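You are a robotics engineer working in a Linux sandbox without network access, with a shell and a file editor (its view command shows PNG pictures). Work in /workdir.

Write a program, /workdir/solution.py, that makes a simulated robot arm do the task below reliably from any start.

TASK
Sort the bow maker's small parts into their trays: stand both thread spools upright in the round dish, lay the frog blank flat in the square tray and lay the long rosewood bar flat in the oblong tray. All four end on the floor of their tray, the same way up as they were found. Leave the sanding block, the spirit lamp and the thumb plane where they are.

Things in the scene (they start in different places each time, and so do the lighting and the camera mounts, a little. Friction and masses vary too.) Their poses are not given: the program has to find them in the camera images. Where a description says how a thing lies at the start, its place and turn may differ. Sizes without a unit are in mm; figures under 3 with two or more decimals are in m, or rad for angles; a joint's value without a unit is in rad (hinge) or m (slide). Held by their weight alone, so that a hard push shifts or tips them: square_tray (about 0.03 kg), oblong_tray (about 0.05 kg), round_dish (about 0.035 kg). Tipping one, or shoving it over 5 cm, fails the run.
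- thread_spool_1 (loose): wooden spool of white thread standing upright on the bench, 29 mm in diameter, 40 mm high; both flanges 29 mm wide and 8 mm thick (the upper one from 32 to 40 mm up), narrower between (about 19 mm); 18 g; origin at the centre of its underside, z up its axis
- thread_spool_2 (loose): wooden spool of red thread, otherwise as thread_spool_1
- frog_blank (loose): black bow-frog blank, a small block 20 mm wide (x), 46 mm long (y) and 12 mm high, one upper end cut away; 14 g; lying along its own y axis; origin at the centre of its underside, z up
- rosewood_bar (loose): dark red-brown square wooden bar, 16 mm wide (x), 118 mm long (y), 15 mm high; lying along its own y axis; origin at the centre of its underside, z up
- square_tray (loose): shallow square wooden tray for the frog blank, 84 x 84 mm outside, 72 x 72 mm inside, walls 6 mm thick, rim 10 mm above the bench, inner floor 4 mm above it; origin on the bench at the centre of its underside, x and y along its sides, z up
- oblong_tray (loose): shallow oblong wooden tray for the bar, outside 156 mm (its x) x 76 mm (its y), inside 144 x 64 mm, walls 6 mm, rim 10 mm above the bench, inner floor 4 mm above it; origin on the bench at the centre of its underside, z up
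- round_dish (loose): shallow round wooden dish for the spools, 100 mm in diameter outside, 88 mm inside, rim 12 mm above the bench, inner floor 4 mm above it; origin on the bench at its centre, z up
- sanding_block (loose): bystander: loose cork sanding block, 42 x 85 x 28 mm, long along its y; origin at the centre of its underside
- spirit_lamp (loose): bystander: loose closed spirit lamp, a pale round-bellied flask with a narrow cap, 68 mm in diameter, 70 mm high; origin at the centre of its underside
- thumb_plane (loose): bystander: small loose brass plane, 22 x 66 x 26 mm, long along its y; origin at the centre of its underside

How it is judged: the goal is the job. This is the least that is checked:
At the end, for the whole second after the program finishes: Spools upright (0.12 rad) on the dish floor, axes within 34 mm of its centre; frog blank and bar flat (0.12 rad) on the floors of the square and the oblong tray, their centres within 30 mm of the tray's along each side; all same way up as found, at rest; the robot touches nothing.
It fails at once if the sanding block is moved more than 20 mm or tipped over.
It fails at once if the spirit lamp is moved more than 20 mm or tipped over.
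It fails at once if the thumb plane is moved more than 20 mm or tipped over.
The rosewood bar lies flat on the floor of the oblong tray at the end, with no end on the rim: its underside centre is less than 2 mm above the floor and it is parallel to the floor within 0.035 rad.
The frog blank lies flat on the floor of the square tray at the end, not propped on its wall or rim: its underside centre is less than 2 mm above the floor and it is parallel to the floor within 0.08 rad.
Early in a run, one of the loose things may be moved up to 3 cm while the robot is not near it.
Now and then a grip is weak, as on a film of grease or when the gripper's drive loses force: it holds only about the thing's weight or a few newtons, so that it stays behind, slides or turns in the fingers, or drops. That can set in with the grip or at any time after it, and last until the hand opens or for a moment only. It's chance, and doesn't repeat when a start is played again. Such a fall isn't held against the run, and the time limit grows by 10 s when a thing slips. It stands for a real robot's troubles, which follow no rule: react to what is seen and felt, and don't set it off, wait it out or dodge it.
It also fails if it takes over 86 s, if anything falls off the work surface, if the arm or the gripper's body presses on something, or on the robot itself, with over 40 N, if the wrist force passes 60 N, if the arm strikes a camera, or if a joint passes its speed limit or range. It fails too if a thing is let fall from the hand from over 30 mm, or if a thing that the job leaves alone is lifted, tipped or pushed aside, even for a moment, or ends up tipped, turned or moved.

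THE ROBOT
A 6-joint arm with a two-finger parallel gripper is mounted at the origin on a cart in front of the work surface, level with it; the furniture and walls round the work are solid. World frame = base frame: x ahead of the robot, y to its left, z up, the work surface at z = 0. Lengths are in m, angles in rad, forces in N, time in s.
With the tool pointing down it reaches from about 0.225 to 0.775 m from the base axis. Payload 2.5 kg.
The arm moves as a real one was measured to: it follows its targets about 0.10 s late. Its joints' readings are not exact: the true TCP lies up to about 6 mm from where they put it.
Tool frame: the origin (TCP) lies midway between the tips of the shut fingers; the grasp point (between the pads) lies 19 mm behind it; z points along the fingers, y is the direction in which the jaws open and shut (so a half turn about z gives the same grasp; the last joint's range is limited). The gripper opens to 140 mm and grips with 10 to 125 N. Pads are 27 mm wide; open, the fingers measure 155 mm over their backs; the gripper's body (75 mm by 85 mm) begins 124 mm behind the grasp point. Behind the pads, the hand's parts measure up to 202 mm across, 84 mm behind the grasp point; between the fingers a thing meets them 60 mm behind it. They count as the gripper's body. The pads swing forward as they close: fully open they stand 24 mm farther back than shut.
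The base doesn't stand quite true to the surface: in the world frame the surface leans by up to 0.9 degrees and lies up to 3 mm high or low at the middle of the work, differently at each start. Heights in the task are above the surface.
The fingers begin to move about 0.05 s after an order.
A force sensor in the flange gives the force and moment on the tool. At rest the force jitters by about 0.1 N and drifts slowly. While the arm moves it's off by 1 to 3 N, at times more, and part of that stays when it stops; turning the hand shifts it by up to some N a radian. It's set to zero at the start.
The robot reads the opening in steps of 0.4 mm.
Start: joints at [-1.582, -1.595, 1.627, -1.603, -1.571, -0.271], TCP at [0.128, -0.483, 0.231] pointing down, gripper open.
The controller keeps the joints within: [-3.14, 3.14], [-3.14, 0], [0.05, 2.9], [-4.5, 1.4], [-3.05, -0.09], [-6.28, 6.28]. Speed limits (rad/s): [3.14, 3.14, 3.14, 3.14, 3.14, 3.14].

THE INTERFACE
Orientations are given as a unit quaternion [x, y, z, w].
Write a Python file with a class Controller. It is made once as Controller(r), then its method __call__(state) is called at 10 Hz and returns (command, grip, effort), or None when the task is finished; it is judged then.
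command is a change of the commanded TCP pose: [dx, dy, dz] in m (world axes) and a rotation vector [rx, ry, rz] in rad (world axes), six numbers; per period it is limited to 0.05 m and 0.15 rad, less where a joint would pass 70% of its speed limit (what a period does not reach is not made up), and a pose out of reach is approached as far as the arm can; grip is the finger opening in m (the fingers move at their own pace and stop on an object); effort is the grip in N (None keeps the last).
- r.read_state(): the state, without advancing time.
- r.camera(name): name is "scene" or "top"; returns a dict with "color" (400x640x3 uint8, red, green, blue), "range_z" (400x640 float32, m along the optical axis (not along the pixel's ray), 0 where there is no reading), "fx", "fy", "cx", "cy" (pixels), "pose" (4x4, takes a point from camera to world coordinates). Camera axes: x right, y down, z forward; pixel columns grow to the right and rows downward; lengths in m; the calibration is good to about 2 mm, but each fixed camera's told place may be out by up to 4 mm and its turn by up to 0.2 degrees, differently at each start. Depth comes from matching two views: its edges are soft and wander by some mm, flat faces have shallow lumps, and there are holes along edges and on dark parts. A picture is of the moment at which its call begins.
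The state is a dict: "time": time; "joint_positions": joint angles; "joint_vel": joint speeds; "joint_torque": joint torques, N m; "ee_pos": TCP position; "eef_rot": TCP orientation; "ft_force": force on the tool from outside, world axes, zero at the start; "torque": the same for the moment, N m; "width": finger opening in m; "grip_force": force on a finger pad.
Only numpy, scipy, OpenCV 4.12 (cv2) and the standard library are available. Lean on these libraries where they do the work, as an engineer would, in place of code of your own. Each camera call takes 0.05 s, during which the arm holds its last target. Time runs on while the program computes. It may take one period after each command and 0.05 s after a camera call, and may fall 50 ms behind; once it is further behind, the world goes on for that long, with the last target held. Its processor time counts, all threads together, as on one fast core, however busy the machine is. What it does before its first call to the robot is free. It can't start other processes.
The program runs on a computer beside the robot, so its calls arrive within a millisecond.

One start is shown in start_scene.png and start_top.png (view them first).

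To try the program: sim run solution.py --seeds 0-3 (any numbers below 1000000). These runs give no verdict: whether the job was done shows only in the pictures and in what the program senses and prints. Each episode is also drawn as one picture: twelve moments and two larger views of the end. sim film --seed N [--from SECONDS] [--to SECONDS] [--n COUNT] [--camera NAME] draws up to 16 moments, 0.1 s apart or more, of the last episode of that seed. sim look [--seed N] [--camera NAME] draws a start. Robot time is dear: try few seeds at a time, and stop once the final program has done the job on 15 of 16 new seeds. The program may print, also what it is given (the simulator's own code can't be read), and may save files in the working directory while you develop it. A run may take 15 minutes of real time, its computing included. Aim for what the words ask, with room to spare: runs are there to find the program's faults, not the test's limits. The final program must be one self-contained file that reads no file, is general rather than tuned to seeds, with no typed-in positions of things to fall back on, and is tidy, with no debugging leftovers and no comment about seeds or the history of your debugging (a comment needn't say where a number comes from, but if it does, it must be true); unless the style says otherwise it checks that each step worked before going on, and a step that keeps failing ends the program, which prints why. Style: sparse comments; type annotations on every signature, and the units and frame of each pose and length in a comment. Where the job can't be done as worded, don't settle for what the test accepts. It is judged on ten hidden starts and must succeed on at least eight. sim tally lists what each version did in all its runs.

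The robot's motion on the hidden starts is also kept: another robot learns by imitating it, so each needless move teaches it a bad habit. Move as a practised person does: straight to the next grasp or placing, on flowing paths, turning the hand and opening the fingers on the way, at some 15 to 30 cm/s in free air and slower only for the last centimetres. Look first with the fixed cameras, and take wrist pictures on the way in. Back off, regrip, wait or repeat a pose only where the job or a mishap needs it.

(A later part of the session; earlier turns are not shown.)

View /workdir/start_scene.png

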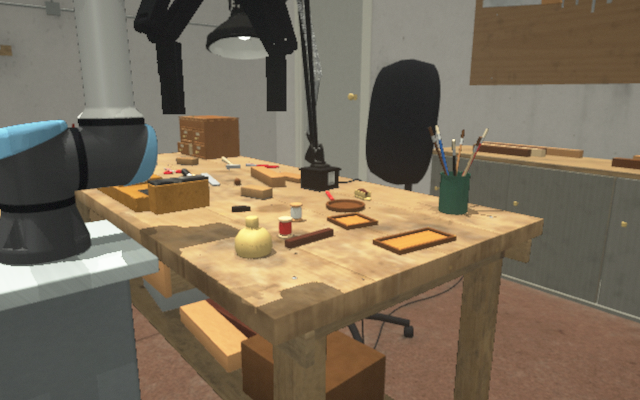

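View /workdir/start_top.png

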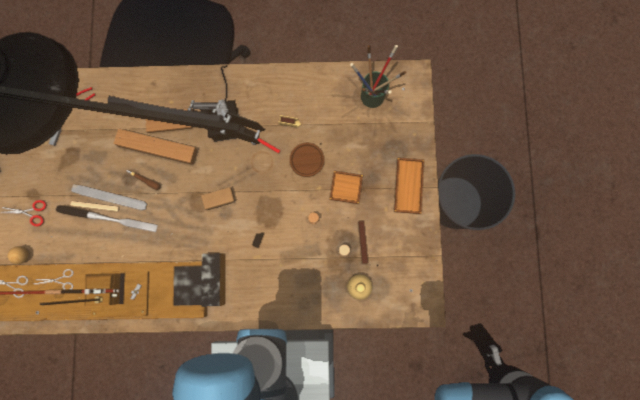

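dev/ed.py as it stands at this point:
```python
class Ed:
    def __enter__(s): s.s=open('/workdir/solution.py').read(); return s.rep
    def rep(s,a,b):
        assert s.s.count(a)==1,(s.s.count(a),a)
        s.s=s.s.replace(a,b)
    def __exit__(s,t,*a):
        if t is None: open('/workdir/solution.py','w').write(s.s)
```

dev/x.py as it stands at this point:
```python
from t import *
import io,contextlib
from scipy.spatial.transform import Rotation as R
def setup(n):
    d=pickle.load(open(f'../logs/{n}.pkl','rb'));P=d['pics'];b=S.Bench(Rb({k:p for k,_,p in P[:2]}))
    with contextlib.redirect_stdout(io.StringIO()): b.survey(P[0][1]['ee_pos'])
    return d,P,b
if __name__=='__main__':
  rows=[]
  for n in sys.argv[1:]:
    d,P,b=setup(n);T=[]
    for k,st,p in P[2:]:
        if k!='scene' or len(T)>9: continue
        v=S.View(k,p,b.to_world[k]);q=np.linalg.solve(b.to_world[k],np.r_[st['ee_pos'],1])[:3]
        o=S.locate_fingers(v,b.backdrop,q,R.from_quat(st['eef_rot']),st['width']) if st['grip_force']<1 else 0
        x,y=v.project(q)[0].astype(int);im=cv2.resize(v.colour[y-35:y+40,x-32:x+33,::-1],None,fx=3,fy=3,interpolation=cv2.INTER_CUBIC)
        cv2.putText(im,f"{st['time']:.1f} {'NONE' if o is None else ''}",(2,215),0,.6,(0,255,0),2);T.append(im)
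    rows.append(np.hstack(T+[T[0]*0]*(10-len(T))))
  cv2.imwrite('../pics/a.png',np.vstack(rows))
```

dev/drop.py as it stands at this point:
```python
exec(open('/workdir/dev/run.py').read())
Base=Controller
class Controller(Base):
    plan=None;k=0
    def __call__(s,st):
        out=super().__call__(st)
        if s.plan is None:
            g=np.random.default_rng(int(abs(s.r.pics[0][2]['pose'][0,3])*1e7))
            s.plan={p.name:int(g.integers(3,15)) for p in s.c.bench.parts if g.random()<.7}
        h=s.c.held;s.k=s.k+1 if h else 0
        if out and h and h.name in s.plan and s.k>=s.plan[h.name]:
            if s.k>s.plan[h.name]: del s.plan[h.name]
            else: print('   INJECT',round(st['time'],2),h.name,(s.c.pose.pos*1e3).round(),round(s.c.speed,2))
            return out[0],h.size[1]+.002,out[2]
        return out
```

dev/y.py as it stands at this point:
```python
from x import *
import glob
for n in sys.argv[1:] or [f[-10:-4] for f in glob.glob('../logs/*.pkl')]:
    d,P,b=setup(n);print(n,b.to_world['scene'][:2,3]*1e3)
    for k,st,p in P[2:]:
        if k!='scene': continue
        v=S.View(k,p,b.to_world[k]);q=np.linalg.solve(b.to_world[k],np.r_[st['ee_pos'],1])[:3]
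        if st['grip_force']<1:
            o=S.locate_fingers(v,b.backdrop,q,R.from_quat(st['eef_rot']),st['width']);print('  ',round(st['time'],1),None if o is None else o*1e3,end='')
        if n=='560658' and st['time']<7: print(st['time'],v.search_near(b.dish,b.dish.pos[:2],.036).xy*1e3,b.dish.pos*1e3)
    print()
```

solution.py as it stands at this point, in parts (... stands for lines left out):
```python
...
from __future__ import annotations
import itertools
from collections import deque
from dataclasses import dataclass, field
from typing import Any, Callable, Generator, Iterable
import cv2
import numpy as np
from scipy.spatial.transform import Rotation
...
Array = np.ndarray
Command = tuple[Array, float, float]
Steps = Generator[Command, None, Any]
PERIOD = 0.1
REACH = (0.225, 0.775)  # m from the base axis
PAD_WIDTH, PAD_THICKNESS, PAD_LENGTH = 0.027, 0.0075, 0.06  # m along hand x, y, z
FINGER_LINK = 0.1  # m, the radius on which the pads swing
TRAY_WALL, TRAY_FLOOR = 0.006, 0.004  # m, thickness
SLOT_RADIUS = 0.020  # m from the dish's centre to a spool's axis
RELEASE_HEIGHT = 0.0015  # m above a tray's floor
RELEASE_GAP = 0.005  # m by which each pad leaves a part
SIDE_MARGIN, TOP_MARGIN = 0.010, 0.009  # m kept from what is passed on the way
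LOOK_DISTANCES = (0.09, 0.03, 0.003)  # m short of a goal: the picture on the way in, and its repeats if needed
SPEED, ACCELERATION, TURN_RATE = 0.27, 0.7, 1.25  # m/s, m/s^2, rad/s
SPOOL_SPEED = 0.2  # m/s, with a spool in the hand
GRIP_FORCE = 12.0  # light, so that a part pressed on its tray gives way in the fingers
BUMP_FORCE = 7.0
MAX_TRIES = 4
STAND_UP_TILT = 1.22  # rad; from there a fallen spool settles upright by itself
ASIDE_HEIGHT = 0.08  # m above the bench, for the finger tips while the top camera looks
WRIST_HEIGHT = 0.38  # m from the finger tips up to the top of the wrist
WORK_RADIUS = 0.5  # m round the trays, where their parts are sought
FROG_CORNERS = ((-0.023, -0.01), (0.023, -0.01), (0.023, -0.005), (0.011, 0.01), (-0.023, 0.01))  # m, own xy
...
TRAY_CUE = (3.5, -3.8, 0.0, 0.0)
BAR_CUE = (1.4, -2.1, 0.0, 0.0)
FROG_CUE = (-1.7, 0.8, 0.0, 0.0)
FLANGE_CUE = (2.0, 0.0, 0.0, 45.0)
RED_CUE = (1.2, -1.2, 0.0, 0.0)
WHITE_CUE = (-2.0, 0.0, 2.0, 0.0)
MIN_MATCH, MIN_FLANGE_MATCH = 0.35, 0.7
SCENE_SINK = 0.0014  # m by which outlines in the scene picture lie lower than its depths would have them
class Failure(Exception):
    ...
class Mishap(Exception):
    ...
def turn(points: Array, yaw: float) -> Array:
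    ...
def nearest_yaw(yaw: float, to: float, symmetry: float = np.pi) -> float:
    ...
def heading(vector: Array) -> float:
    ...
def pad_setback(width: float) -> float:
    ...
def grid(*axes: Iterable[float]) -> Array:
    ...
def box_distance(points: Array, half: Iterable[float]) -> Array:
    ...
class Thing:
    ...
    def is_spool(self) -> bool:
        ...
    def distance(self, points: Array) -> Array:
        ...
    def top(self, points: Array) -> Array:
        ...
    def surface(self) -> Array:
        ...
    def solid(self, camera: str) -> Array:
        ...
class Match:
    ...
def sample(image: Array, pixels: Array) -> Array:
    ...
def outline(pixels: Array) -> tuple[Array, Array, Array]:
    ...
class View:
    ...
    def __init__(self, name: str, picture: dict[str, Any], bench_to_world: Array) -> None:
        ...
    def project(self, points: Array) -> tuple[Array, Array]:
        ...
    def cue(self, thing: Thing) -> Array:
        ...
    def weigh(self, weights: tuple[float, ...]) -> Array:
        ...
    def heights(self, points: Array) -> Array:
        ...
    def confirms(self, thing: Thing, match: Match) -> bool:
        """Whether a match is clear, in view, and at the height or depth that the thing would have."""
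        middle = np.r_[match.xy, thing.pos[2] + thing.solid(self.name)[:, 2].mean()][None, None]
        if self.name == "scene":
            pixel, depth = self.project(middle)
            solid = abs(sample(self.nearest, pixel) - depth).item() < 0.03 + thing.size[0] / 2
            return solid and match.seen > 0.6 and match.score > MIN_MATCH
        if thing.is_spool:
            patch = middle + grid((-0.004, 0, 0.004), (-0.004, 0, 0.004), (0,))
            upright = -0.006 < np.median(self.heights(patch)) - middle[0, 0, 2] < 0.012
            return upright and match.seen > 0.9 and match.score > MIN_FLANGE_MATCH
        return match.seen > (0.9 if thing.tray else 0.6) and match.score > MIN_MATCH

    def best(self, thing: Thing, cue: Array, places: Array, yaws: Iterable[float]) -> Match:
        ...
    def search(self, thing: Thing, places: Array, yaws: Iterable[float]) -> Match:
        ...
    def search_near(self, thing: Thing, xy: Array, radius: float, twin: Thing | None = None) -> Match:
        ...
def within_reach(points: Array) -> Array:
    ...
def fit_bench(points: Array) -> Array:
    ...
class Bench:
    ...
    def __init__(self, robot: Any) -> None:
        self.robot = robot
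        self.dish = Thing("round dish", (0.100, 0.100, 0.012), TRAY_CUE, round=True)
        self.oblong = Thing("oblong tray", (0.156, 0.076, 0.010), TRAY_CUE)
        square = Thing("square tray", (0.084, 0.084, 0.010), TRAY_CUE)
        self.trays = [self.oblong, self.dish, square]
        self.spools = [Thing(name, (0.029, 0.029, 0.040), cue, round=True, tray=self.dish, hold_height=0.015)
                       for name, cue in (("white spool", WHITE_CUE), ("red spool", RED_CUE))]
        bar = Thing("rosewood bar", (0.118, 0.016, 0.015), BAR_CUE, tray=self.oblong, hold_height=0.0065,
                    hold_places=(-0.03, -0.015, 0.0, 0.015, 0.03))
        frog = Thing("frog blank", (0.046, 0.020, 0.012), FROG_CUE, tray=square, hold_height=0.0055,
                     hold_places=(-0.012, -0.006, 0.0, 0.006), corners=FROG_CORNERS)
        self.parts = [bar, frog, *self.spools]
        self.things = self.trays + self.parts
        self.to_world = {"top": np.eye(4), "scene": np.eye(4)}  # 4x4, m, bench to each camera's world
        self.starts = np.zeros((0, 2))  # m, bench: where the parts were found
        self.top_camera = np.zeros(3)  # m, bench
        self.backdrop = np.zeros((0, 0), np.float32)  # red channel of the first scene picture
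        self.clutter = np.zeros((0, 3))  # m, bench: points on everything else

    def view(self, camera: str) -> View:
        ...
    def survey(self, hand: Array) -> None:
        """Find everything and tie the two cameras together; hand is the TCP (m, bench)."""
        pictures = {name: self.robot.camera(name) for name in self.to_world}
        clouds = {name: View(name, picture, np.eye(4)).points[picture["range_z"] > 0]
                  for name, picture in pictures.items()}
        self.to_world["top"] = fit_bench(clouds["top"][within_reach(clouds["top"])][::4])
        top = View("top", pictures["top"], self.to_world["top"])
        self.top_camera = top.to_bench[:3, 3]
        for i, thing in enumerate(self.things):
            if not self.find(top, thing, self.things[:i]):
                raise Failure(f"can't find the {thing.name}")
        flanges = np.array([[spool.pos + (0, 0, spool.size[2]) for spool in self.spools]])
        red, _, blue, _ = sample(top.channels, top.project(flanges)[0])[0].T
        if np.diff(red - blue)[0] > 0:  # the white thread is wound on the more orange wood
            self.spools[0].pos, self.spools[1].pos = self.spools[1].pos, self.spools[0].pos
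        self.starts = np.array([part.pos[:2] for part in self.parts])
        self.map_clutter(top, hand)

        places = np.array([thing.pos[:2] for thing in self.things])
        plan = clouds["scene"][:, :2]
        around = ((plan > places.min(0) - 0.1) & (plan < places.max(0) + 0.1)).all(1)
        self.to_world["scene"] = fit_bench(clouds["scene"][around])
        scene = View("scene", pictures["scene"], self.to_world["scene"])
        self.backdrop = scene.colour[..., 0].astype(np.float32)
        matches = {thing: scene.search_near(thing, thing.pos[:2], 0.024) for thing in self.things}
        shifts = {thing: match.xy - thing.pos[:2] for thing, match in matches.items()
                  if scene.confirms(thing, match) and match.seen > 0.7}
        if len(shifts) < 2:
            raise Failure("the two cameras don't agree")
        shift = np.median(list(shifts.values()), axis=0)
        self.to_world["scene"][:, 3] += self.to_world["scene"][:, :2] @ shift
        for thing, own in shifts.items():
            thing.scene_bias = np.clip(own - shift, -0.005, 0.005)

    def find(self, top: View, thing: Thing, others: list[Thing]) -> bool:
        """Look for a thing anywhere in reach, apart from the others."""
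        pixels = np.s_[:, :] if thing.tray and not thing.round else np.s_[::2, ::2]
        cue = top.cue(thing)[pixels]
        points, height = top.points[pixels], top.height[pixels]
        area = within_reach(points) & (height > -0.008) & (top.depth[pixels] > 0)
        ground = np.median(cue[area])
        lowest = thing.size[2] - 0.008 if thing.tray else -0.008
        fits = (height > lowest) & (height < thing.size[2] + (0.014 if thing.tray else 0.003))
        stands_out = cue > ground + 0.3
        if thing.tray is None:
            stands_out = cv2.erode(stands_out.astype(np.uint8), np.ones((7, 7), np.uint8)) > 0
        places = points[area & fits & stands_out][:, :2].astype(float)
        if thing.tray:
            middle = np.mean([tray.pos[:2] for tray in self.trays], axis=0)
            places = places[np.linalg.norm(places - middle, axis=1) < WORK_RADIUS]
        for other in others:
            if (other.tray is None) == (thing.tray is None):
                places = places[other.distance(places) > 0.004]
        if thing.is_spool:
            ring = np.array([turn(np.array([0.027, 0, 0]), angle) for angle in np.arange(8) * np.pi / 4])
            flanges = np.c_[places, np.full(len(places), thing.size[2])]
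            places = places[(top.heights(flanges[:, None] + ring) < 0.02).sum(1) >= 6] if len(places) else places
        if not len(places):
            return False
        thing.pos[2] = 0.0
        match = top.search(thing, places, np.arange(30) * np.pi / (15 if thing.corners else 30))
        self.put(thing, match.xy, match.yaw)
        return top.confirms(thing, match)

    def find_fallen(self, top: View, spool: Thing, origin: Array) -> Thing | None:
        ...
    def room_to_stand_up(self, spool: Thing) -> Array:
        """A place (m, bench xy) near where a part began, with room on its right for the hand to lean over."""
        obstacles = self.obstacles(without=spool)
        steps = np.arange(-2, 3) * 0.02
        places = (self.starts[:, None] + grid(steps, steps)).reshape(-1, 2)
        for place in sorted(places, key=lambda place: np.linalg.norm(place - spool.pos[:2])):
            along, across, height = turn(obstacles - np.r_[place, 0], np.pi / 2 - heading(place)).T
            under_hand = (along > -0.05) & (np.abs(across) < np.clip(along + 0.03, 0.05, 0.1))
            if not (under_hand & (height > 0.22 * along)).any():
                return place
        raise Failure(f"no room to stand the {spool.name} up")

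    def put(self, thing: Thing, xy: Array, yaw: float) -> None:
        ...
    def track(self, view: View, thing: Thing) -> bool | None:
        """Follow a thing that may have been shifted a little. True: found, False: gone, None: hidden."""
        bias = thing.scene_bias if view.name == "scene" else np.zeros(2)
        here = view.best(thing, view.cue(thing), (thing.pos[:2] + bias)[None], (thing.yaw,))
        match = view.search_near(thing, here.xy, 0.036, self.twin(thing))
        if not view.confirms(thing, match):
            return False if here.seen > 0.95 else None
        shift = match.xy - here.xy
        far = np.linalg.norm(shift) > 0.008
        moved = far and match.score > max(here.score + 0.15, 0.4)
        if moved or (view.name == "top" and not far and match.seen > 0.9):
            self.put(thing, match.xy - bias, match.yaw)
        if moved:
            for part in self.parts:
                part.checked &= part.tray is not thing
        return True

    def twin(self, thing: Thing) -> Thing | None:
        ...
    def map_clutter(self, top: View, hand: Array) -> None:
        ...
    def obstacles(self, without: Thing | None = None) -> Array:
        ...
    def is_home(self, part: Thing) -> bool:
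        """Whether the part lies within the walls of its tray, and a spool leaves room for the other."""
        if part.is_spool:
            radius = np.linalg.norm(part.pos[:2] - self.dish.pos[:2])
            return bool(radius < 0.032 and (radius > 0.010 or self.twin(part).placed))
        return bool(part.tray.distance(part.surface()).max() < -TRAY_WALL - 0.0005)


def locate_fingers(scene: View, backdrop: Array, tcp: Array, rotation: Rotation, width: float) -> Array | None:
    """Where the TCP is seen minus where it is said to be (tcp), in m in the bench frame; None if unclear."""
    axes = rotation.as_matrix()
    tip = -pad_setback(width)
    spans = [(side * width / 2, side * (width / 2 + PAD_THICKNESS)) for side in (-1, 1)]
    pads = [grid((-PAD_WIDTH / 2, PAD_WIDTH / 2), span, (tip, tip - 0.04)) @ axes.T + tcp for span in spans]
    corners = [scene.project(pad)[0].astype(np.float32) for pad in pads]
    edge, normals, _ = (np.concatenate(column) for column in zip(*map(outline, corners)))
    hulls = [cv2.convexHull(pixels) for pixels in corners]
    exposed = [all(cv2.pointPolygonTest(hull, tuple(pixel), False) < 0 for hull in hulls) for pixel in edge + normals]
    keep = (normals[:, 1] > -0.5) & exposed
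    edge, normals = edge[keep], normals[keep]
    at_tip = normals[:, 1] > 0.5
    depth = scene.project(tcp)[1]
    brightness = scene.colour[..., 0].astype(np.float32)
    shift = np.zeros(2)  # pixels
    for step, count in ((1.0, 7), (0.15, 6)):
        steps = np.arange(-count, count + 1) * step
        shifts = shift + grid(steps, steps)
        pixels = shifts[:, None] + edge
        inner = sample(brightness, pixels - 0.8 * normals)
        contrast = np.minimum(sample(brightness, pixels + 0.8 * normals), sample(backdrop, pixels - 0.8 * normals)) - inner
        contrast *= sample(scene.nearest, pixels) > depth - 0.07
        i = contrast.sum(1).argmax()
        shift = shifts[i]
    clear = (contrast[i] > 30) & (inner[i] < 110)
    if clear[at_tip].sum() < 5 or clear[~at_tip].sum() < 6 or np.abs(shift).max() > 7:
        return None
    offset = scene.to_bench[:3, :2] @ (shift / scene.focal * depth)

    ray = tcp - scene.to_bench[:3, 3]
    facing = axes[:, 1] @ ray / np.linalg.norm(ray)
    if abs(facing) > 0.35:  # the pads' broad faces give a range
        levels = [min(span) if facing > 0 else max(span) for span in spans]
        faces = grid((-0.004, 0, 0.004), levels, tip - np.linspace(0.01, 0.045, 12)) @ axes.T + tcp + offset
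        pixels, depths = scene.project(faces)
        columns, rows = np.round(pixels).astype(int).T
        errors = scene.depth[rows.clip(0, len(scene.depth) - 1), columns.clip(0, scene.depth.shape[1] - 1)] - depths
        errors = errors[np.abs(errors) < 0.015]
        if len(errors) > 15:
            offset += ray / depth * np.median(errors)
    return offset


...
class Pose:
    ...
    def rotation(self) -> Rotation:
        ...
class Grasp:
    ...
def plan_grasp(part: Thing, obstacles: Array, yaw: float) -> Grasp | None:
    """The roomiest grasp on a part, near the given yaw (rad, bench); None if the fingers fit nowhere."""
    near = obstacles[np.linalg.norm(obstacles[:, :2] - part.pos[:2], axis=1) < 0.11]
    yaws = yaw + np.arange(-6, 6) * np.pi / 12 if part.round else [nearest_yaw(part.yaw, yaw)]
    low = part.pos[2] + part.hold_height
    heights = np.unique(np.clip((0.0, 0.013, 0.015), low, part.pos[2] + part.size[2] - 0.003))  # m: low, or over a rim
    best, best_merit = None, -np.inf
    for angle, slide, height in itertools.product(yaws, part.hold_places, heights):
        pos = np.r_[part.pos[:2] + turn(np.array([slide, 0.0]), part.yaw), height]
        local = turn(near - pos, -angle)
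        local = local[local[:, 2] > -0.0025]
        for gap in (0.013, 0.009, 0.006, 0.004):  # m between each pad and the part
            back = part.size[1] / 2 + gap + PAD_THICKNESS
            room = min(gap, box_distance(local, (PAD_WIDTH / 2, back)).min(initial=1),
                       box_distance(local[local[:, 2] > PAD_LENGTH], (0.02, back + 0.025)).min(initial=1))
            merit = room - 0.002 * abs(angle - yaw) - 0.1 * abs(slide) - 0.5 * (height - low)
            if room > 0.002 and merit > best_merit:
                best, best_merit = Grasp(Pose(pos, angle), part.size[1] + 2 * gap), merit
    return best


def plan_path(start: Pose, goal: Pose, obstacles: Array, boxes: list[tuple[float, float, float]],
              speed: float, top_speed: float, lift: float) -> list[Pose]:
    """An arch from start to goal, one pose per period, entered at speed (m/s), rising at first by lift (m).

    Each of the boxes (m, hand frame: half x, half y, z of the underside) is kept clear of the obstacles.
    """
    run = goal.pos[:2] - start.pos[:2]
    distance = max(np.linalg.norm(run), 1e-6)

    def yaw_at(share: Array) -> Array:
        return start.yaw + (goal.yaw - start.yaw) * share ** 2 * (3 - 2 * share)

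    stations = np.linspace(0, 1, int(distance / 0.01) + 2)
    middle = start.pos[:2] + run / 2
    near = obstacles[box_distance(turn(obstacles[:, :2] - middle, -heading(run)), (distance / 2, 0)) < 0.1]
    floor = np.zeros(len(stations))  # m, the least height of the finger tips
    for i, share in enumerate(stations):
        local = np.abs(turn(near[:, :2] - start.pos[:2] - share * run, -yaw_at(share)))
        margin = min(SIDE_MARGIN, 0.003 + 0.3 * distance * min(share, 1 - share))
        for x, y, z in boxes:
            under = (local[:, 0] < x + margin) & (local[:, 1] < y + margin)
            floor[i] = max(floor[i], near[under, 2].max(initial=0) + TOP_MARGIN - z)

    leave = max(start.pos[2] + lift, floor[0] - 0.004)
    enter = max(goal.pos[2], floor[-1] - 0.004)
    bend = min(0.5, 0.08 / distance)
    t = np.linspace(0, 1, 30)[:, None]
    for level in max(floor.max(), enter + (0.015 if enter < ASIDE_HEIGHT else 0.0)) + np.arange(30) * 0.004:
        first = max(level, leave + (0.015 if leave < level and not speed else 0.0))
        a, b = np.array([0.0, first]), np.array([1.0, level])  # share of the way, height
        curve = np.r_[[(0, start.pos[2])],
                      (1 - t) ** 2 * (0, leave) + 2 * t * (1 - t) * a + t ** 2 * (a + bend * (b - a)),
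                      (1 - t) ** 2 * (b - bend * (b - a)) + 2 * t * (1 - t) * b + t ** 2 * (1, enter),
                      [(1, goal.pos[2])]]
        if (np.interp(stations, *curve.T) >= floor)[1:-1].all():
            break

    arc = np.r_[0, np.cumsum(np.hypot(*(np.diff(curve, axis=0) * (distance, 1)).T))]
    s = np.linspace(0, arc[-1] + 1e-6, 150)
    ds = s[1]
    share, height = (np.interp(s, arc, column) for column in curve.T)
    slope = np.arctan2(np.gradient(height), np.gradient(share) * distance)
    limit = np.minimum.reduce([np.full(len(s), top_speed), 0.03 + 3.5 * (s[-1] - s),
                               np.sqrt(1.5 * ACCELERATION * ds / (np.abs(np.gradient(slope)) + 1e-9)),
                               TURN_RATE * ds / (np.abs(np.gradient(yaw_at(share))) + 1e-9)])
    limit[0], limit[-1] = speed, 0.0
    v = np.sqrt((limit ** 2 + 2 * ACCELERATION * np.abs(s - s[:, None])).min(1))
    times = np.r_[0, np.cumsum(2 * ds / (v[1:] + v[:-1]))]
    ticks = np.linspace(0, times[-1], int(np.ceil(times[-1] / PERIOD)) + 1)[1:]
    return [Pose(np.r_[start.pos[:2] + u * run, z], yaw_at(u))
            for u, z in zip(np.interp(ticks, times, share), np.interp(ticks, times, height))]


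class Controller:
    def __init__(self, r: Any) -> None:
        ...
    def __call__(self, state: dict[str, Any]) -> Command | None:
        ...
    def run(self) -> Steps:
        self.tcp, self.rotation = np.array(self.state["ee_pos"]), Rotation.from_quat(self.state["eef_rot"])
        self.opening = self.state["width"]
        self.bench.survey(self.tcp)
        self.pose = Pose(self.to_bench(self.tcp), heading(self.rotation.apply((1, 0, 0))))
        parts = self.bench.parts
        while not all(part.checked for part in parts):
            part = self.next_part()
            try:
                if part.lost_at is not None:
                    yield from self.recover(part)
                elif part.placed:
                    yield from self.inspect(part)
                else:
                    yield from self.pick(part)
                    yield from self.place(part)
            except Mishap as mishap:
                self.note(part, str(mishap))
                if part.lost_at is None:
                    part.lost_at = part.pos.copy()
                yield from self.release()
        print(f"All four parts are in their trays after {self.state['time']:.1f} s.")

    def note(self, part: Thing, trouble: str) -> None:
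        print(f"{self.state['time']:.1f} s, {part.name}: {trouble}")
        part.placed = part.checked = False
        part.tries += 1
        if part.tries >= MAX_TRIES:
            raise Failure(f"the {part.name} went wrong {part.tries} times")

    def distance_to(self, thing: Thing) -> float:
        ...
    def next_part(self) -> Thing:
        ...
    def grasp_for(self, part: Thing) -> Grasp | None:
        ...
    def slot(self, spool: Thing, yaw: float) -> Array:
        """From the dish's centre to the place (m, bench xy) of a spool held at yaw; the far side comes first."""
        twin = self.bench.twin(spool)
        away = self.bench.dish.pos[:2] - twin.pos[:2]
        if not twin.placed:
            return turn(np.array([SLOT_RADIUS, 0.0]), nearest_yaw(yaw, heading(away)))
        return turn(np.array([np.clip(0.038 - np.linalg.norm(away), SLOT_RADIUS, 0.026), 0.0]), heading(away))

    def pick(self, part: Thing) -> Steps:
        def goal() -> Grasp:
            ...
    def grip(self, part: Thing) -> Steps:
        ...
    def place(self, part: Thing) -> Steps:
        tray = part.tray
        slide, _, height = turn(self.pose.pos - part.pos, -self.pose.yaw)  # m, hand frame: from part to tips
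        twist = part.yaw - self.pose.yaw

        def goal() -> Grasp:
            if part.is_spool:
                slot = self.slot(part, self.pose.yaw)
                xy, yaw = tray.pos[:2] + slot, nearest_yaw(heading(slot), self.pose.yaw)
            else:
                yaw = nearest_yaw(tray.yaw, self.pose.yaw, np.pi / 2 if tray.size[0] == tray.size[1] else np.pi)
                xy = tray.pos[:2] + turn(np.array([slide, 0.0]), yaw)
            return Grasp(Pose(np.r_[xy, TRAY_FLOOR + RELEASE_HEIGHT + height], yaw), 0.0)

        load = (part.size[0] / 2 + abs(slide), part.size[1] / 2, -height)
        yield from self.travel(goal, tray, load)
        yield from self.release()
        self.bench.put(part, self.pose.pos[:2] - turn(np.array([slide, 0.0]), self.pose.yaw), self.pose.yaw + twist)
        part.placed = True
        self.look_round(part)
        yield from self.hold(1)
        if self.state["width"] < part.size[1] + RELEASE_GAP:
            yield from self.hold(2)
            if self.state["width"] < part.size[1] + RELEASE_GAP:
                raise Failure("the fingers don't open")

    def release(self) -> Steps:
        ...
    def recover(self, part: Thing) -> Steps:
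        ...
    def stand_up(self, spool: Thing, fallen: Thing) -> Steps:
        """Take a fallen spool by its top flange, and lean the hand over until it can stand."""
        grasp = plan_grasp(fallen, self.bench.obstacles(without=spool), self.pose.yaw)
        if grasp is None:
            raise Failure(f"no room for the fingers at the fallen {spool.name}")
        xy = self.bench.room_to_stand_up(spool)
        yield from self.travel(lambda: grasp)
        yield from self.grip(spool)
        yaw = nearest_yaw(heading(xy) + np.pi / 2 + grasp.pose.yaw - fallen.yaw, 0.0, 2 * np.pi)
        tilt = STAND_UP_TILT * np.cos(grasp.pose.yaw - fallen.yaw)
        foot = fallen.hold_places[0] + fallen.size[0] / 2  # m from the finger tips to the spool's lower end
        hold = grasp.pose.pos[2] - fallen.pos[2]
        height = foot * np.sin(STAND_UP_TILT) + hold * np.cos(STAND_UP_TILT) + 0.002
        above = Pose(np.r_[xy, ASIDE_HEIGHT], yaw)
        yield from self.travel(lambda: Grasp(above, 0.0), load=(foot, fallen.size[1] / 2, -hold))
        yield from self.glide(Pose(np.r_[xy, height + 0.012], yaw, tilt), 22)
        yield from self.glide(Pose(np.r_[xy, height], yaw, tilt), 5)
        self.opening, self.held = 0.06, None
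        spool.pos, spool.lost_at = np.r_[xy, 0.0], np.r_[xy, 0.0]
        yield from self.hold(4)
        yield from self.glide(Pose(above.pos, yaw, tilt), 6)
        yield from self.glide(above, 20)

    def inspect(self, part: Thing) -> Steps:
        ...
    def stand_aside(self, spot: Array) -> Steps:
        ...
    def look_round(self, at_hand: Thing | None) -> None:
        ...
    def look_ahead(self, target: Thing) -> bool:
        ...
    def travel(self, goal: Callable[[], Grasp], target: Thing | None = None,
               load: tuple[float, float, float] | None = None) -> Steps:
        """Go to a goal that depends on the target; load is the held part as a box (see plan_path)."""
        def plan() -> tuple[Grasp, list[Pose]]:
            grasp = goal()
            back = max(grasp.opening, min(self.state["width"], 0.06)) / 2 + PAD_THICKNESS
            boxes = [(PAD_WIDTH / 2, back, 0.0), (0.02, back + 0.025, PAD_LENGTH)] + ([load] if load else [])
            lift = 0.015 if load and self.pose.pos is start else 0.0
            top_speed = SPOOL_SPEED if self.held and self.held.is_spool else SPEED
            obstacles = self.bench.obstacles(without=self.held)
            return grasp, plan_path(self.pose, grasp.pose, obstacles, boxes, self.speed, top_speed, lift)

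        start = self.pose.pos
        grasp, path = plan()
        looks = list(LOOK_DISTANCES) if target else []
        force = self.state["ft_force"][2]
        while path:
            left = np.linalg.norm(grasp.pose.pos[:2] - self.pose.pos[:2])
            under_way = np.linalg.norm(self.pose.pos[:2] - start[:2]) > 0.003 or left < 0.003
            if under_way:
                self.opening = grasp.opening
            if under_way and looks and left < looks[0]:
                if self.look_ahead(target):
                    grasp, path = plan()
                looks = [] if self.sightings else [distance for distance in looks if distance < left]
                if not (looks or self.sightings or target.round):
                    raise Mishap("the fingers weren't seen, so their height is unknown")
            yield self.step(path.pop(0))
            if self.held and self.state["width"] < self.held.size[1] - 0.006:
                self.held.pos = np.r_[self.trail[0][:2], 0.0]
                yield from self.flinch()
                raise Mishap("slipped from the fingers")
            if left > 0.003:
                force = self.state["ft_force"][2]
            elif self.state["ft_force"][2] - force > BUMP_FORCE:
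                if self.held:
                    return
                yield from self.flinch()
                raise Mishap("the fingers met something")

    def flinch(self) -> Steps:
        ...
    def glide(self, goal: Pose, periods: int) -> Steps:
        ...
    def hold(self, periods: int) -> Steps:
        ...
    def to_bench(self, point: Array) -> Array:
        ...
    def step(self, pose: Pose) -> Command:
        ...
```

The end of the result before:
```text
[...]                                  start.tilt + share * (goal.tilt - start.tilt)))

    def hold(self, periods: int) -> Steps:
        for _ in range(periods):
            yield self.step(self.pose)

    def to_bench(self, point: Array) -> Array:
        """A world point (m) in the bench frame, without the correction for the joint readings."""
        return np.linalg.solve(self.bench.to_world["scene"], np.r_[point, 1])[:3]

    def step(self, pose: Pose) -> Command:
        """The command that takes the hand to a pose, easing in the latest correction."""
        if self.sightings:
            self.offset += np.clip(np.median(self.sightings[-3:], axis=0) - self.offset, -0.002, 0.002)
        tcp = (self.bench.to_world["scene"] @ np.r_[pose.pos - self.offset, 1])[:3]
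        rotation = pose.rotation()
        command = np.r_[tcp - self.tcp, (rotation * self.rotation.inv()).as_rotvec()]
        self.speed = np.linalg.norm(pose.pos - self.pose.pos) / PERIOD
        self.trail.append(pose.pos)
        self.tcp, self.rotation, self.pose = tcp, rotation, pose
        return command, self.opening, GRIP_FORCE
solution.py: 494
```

```bash
cd /workdir/dev; python3 - <<'E'
from ed import Ed
with Ed() as rep:
    a=open('../solution.py').read()
    rep('''        if not twin.placed:
            return turn(np.array([SLOT_RADIUS''','''        if self.bench.dish.distance(twin.pos) > 0:
            return turn(np.array([SLOT_RADIUS''')
    rep("np.clip(0.038 - np.linalg.norm(away), SLOT_RADIUS, 0.026), 0.0]), heading(away))","radius, 0.0]), heading(away))")
    rep("        return turn(np.array([radius, 0.0])","        radius = np.clip(0.038 - np.linalg.norm(away), SLOT_RADIUS, 0.026)  # m: off the twin, short of the wall\n        return turn(np.array([radius, 0.0])")
    rep("        self.bench.survey(self.tcp)\n","        self.survey()\n")
    rep('''    def note(self''','''    def survey(self) -> None:
        for tries_left in (2, 1, 0):
            try:
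                return self.bench.survey(self.tcp)
            except Failure:
                if not tries_left:
                    raise

    def note(self''')
    rep('''        contrast = np.minimum(sample(brightness, pixels + 0.8 * normals), sample(backdrop, pixels - 0.8 * normals)) - inner
        contrast *= sample(scene.nearest, pixels) > depth - 0.07
''','''        outer = np.minimum(sample(brightness, pixels + 0.8 * normals), sample(backdrop, pixels - 0.8 * normals))
        contrast = (outer - inner) * (sample(scene.nearest, pixels) > depth - 0.07)
''')
    rep('''    arc = np.r_[0, np.cumsum''','''    return [Pose(np.r_[start.pos[:2] + share * run, height], yaw_at(share))
            for share, height in pace(curve, distance, yaw_at, speed, top_speed)]


def pace(curve: Array, distance: float, yaw_at: Callable[[Array], Array], speed: float, top_speed: float) -> Array:
    """Sample a curve of (share of the distance in m, bench height in m) once a period, slow at its end."""
    arc = np.r_[0, np.cumsum''')
    rep("            break\n\n    return [Pose(np.r_[start","            break\n    return [Pose(np.r_[start")
    rep(a[a.index("    return [Pose(np.r_[start.pos[:2] + u * run"):a.index("\n\nclass Controller")],"    return np.c_[np.interp(ticks, times, share), np.interp(ticks, times, height)]\n")
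    rep("    leave = max(start.pos[2] + lift, floor[0] - 0.004)\n","    leave = max(start.pos[2] + lift, floor[0] - 0.004)  # m, bench z: the ends of the upright stretches\n")
    rep("    tip = -pad_setback(width)\n","    tip = -pad_setback(width)  # m along the tool's z\n")
    rep("        shift = match.xy - here.xy\n        far = np.linalg.norm(shift) > 0.008\n","        far = np.linalg.norm(match.xy - here.xy) > 0.008  # m\n")
    rep("    low = part.pos[2] + part.hold_height\n","    low = part.pos[2] + part.hold_height  # m, bench z\n")
    rep("  # m: low, or over a rim\n","  # or over a rim\n")
    rep("        hold = grasp.pose.pos[2] - fallen.pos[2]\n","        hold = grasp.pose.pos[2] - fallen.pos[2]  # m, own z\n")
    rep("np.cos(STAND_UP_TILT) + 0.002\n","np.cos(STAND_UP_TILT) + 0.002  # m, bench z\n")
    rep("        self.opening, self.held = 0.06, None\n","        self.opening, self.held = 2 * spool.size[1], None\n")
    rep("lift = 0.015 if load and self.pose.pos is start else 0.0\n","lift = 0.015 if load and self.pose.pos is start else 0.0  # m\n")
    rep("        start = self.pose.pos\n","        start = self.pose.pos  # m, bench\n")
    rep("            left = np.linalg.norm(grasp.pose.pos[:2] - self.pose.pos[:2])\n","            left = np.linalg.norm(grasp.pose.pos[:2] - self.pose.pos[:2])  # m, in plan\n")
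    rep("            radius = np.linalg.norm(part.pos[:2] - self.dish.pos[:2])\n","            radius = np.linalg.norm(part.pos[:2] - self.dish.pos[:2])  # m\n")
    rep("        lowest = thing.size[2] - 0.008 if thing.tray else -0.008\n","        lowest = thing.size[2] - 0.008 if thing.tray else -0.008  # m, bench z\n")
    rep('''        shift = np.median(list(shifts.values()), axis=0)
''','''        shift = np.median(list(shifts.values()), axis=0)  # m, bench xy
''')
    rep("        load = (part.size[0] / 2 + abs(slide), part.size[1] / 2, -height)\n","        load = (part.size[0] / 2 + abs(slide), part.size[1] / 2, -height)  # m, hand frame\n")
    rep("    distance = max(np.linalg.norm(run), 1e-6)\n","    distance = max(np.linalg.norm(run), 1e-6)  # m, in plan\n")
s=open('../solution.py').read()
import re
s=re.sub(r'\bGrasp\b','Goal',s)
open('../solution.py','w').write(s)
E
awk 'length>120{print FNR}' ../solution.py; python3 - <<'E'
from x import *
import glob
H=[];Sc=[]
for f in glob.glob('../logs/*.pkl'):
    d,P,b=setup(f[-10:-4])
    for (k,st,p),z in((P[0],0),([q for q in P if q[0]=='top'][-1],.004)):
        v=S.View('top',p,b.to_world['top'])
        for s in b.spools:
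            if z:
                if not b.find(v,s,[] if s is b.spools[0] else b.spools[:1]): continue
            m=s.pos+(0,0,.04)+S.grid((-.004,0,.004),(-.004,0,.004),(0,));H.append((np.median(v.heights(m[None]))-m[0,2])*1e3)
print(np.sort(H))
E
```

```text
[-4.2 -4.  -4.  -3.2 -3.1 -3.  -2.4 -2.1 -2.  -2.  -1.9 -1.7 -1.7 -1.7 -1.6 -1.5 -1.1 -1.  -0.9 -0.9 -0.6 -0.6 -0.5 -0.2 -0.2 -0.1  0.2  0.7  0.9  1.1  1.3]
```

```bash
cd /workdir; sed -i 's/upright = -0.006 </upright = -0.008 </' solution.py; sim run dev/drop.py --seeds 40-42 | grep -vE "printed| w [0-9]|  log"
```

```text
seed 40: ran (28.5 s)
  peaks (forces smoothed over 0.04 s; joint_speed as a share of its limit): {'wrist_N': 3.15, 'joint_speed': 0.25}
       INJECT 8.0 white spool [497. -56.  47.] 0.19
    8.4 s, white spool: slipped from the fingers
       INJECT 16.25 rosewood bar [ 468. -187.   32.] 0.14
    16.6 s, rosewood bar: slipped from the fingers
       INJECT 25.05 frog blank [ 608. -108.   23.] 0.09
    25.4 s, frog blank: slipped from the fingers
    All four parts are in their trays after 27.1 s.
       END rosewood bar True err [-2.  0.] hand [-2.  -0.1] yaw -0.06 in tray [2.  0.1 4. ]
       END frog blank True err [0. 0.] hand [0. 0.] yaw -0.18 in tray [-3.6 11.7  4. ]
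       END white spool True err [-2. -3.] hand [-2. -3.] yaw -0.01 in tray [-22.   -2.8   4. ]
       END red spool True err [ 0.  -0.5] hand [ 0.  -0.5] yaw -0.06 in tray [20.  -1.7  4. ]
seed 41: ran (6.95 s, 0.3 s of it while the program computed)
  peaks (forces smoothed over 0.04 s; joint_speed as a share of its limit): {'wrist_N': 2.71, 'joint_speed': 0.23}
       INJECT 3.6 red spool [ 475. -246.   44.] 0.2
    4.0 s, red spool: slipped from the fingers
    5.6 s, red spool: fell over; standing it up, with a guess at which end was its top
    Stopped at 5.6 s: no room to stand the red spool up
seed 42: ran (7.36 s, 0.26 s of it while the program computed)
  peaks (forces smoothed over 0.04 s; joint_speed as a share of its limit): {'wrist_N': 2.68, 'joint_speed': 0.24}
       INJECT 3.73 red spool [ 508. -241.   41.] 0.2
    4.2 s, red spool: slipped from the fingers
    5.9 s, red spool: fell over; standing it up, with a guess at which end was its top
    Stopped at 5.9 s: no room to stand the red spool up
seed 40 drawn, picture: /workdir/pics/film_69_40.png
seed 41 drawn, picture: /workdir/pics/film_69_41.png
seed 42 drawn, picture: /workdir/pics/film_69_42.png
3 run
```

```bash
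cd /workdir/dev; python3 - <<'E'
from ed import Ed
with Ed() as rep:
    rep("        self.starts = np.zeros((0, 2))  # m, bench: where the parts were found\n","        self.extent = np.zeros((2, 2))  # m, bench xy: opposite corners of the area where the things were found\n")
    rep("        self.starts = np.array([part.pos[:2] for part in self.parts])\n","")
    rep('''        plan = clouds["scene"][:, :2]
        around = ((plan > places.min(0) - 0.1) & (plan < places.max(0) + 0.1)).all(1)
''','''        self.extent = np.array([places.min(0), places.max(0)])
        plan = clouds["scene"][:, :2]
        around = ((plan > self.extent[0] - 0.1) & (plan < self.extent[1] + 0.1)).all(1)
''')
    rep("A place (m, bench xy) near where a part began, with room","A free place (m, bench xy) with room")
    rep('''        steps = np.arange(-2, 3) * 0.02
        places = (self.starts[:, None] + grid(steps, steps)).reshape(-1, 2)
''','''        places = grid(*(np.arange(low - 0.02, high + 0.02, 0.015) for low, high in self.extent.T))
        radii = np.linalg.norm(places, axis=1)
        places = places[(radii > 0.38) & (radii < 0.63)]  # m: where the arm reaches with the hand leant over
''')
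E
cd ..; sim run dev/drop.py --seeds 41-42 | grep -vE "printed| w [0-9]|  log"
```

```text
seed 41: ran (46.01 s, 0.16 s of it while the program computed)
  peaks (forces smoothed over 0.04 s; joint_speed as a share of its limit): {'wrist_N': 26.17, 'joint_speed': 0.46}
       INJECT 3.46 red spool [ 475. -246.   44.] 0.2
    3.9 s, red spool: slipped from the fingers
    5.5 s, red spool: fell over; standing it up, with a guess at which end was its top
       INJECT 22.16 white spool [457. -25.  47.] 0.19
    22.6 s, white spool: slipped from the fingers
    29.4 s, frog blank: the fingers met something
       INJECT 37.36 frog blank [ 460. -132.   34.] 0.2
    37.8 s, frog blank: slipped from the fingers
    All four parts are in their trays after 44.7 s.
       END rosewood bar True err [-1. -1.] hand [-1. -1.] yaw 0.04 in tray [-1.  0.  4.]
       END frog blank True err [ 0.5 -0.5] hand [ 0.4 -0.6] yaw 0.12 in tray [ 0.4 -0.6  4. ]
       END white spool True err [ 0.  -2.5] hand [-0.1 -2.5] yaw 0.04 in tray [-20.   -3.4   4. ]
       END red spool True err [1.5 0.5] hand [1.5 0.4] yaw 0.04 in tray [21.5  1.4  4. ]
seed 42: ran (35.84 s, 0.24 s of it while the program computed)
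  peaks (forces smoothed over 0.04 s; joint_speed as a share of its limit): {'wrist_N': 3.27, 'joint_speed': 0.46}
       INJECT 3.73 red spool [ 508. -241.   41.] 0.2
    4.2 s, red spool: slipped from the fingers
    5.9 s, red spool: fell over; standing it up, with a guess at which end was its top
       INJECT 23.69 white spool [ 501. -206.   47.] 0.19
    24.1 s, white spool: slipped from the fingers
       INJECT 31.39 rosewood bar [ 519. -240.   64.] 0.27
    31.8 s, rosewood bar: slipped from the fingers
    Stopped at 34.5 s: can't find the rosewood bar again
       END white spool True err [14.5 -2.5] hand [-13.8   5.1] yaw -2.96 in tray [-5.7 -6.6  4. ]
       END red spool True err [ 9.5 -6. ] hand [-8.7  7.1] yaw -3.02 in tray [28.9 -4.1  4. ]
seed 41 drawn, picture: /workdir/pics/film_71_41.png
seed 42 drawn, picture: /workdir/pics/film_71_42.png
2 run
```

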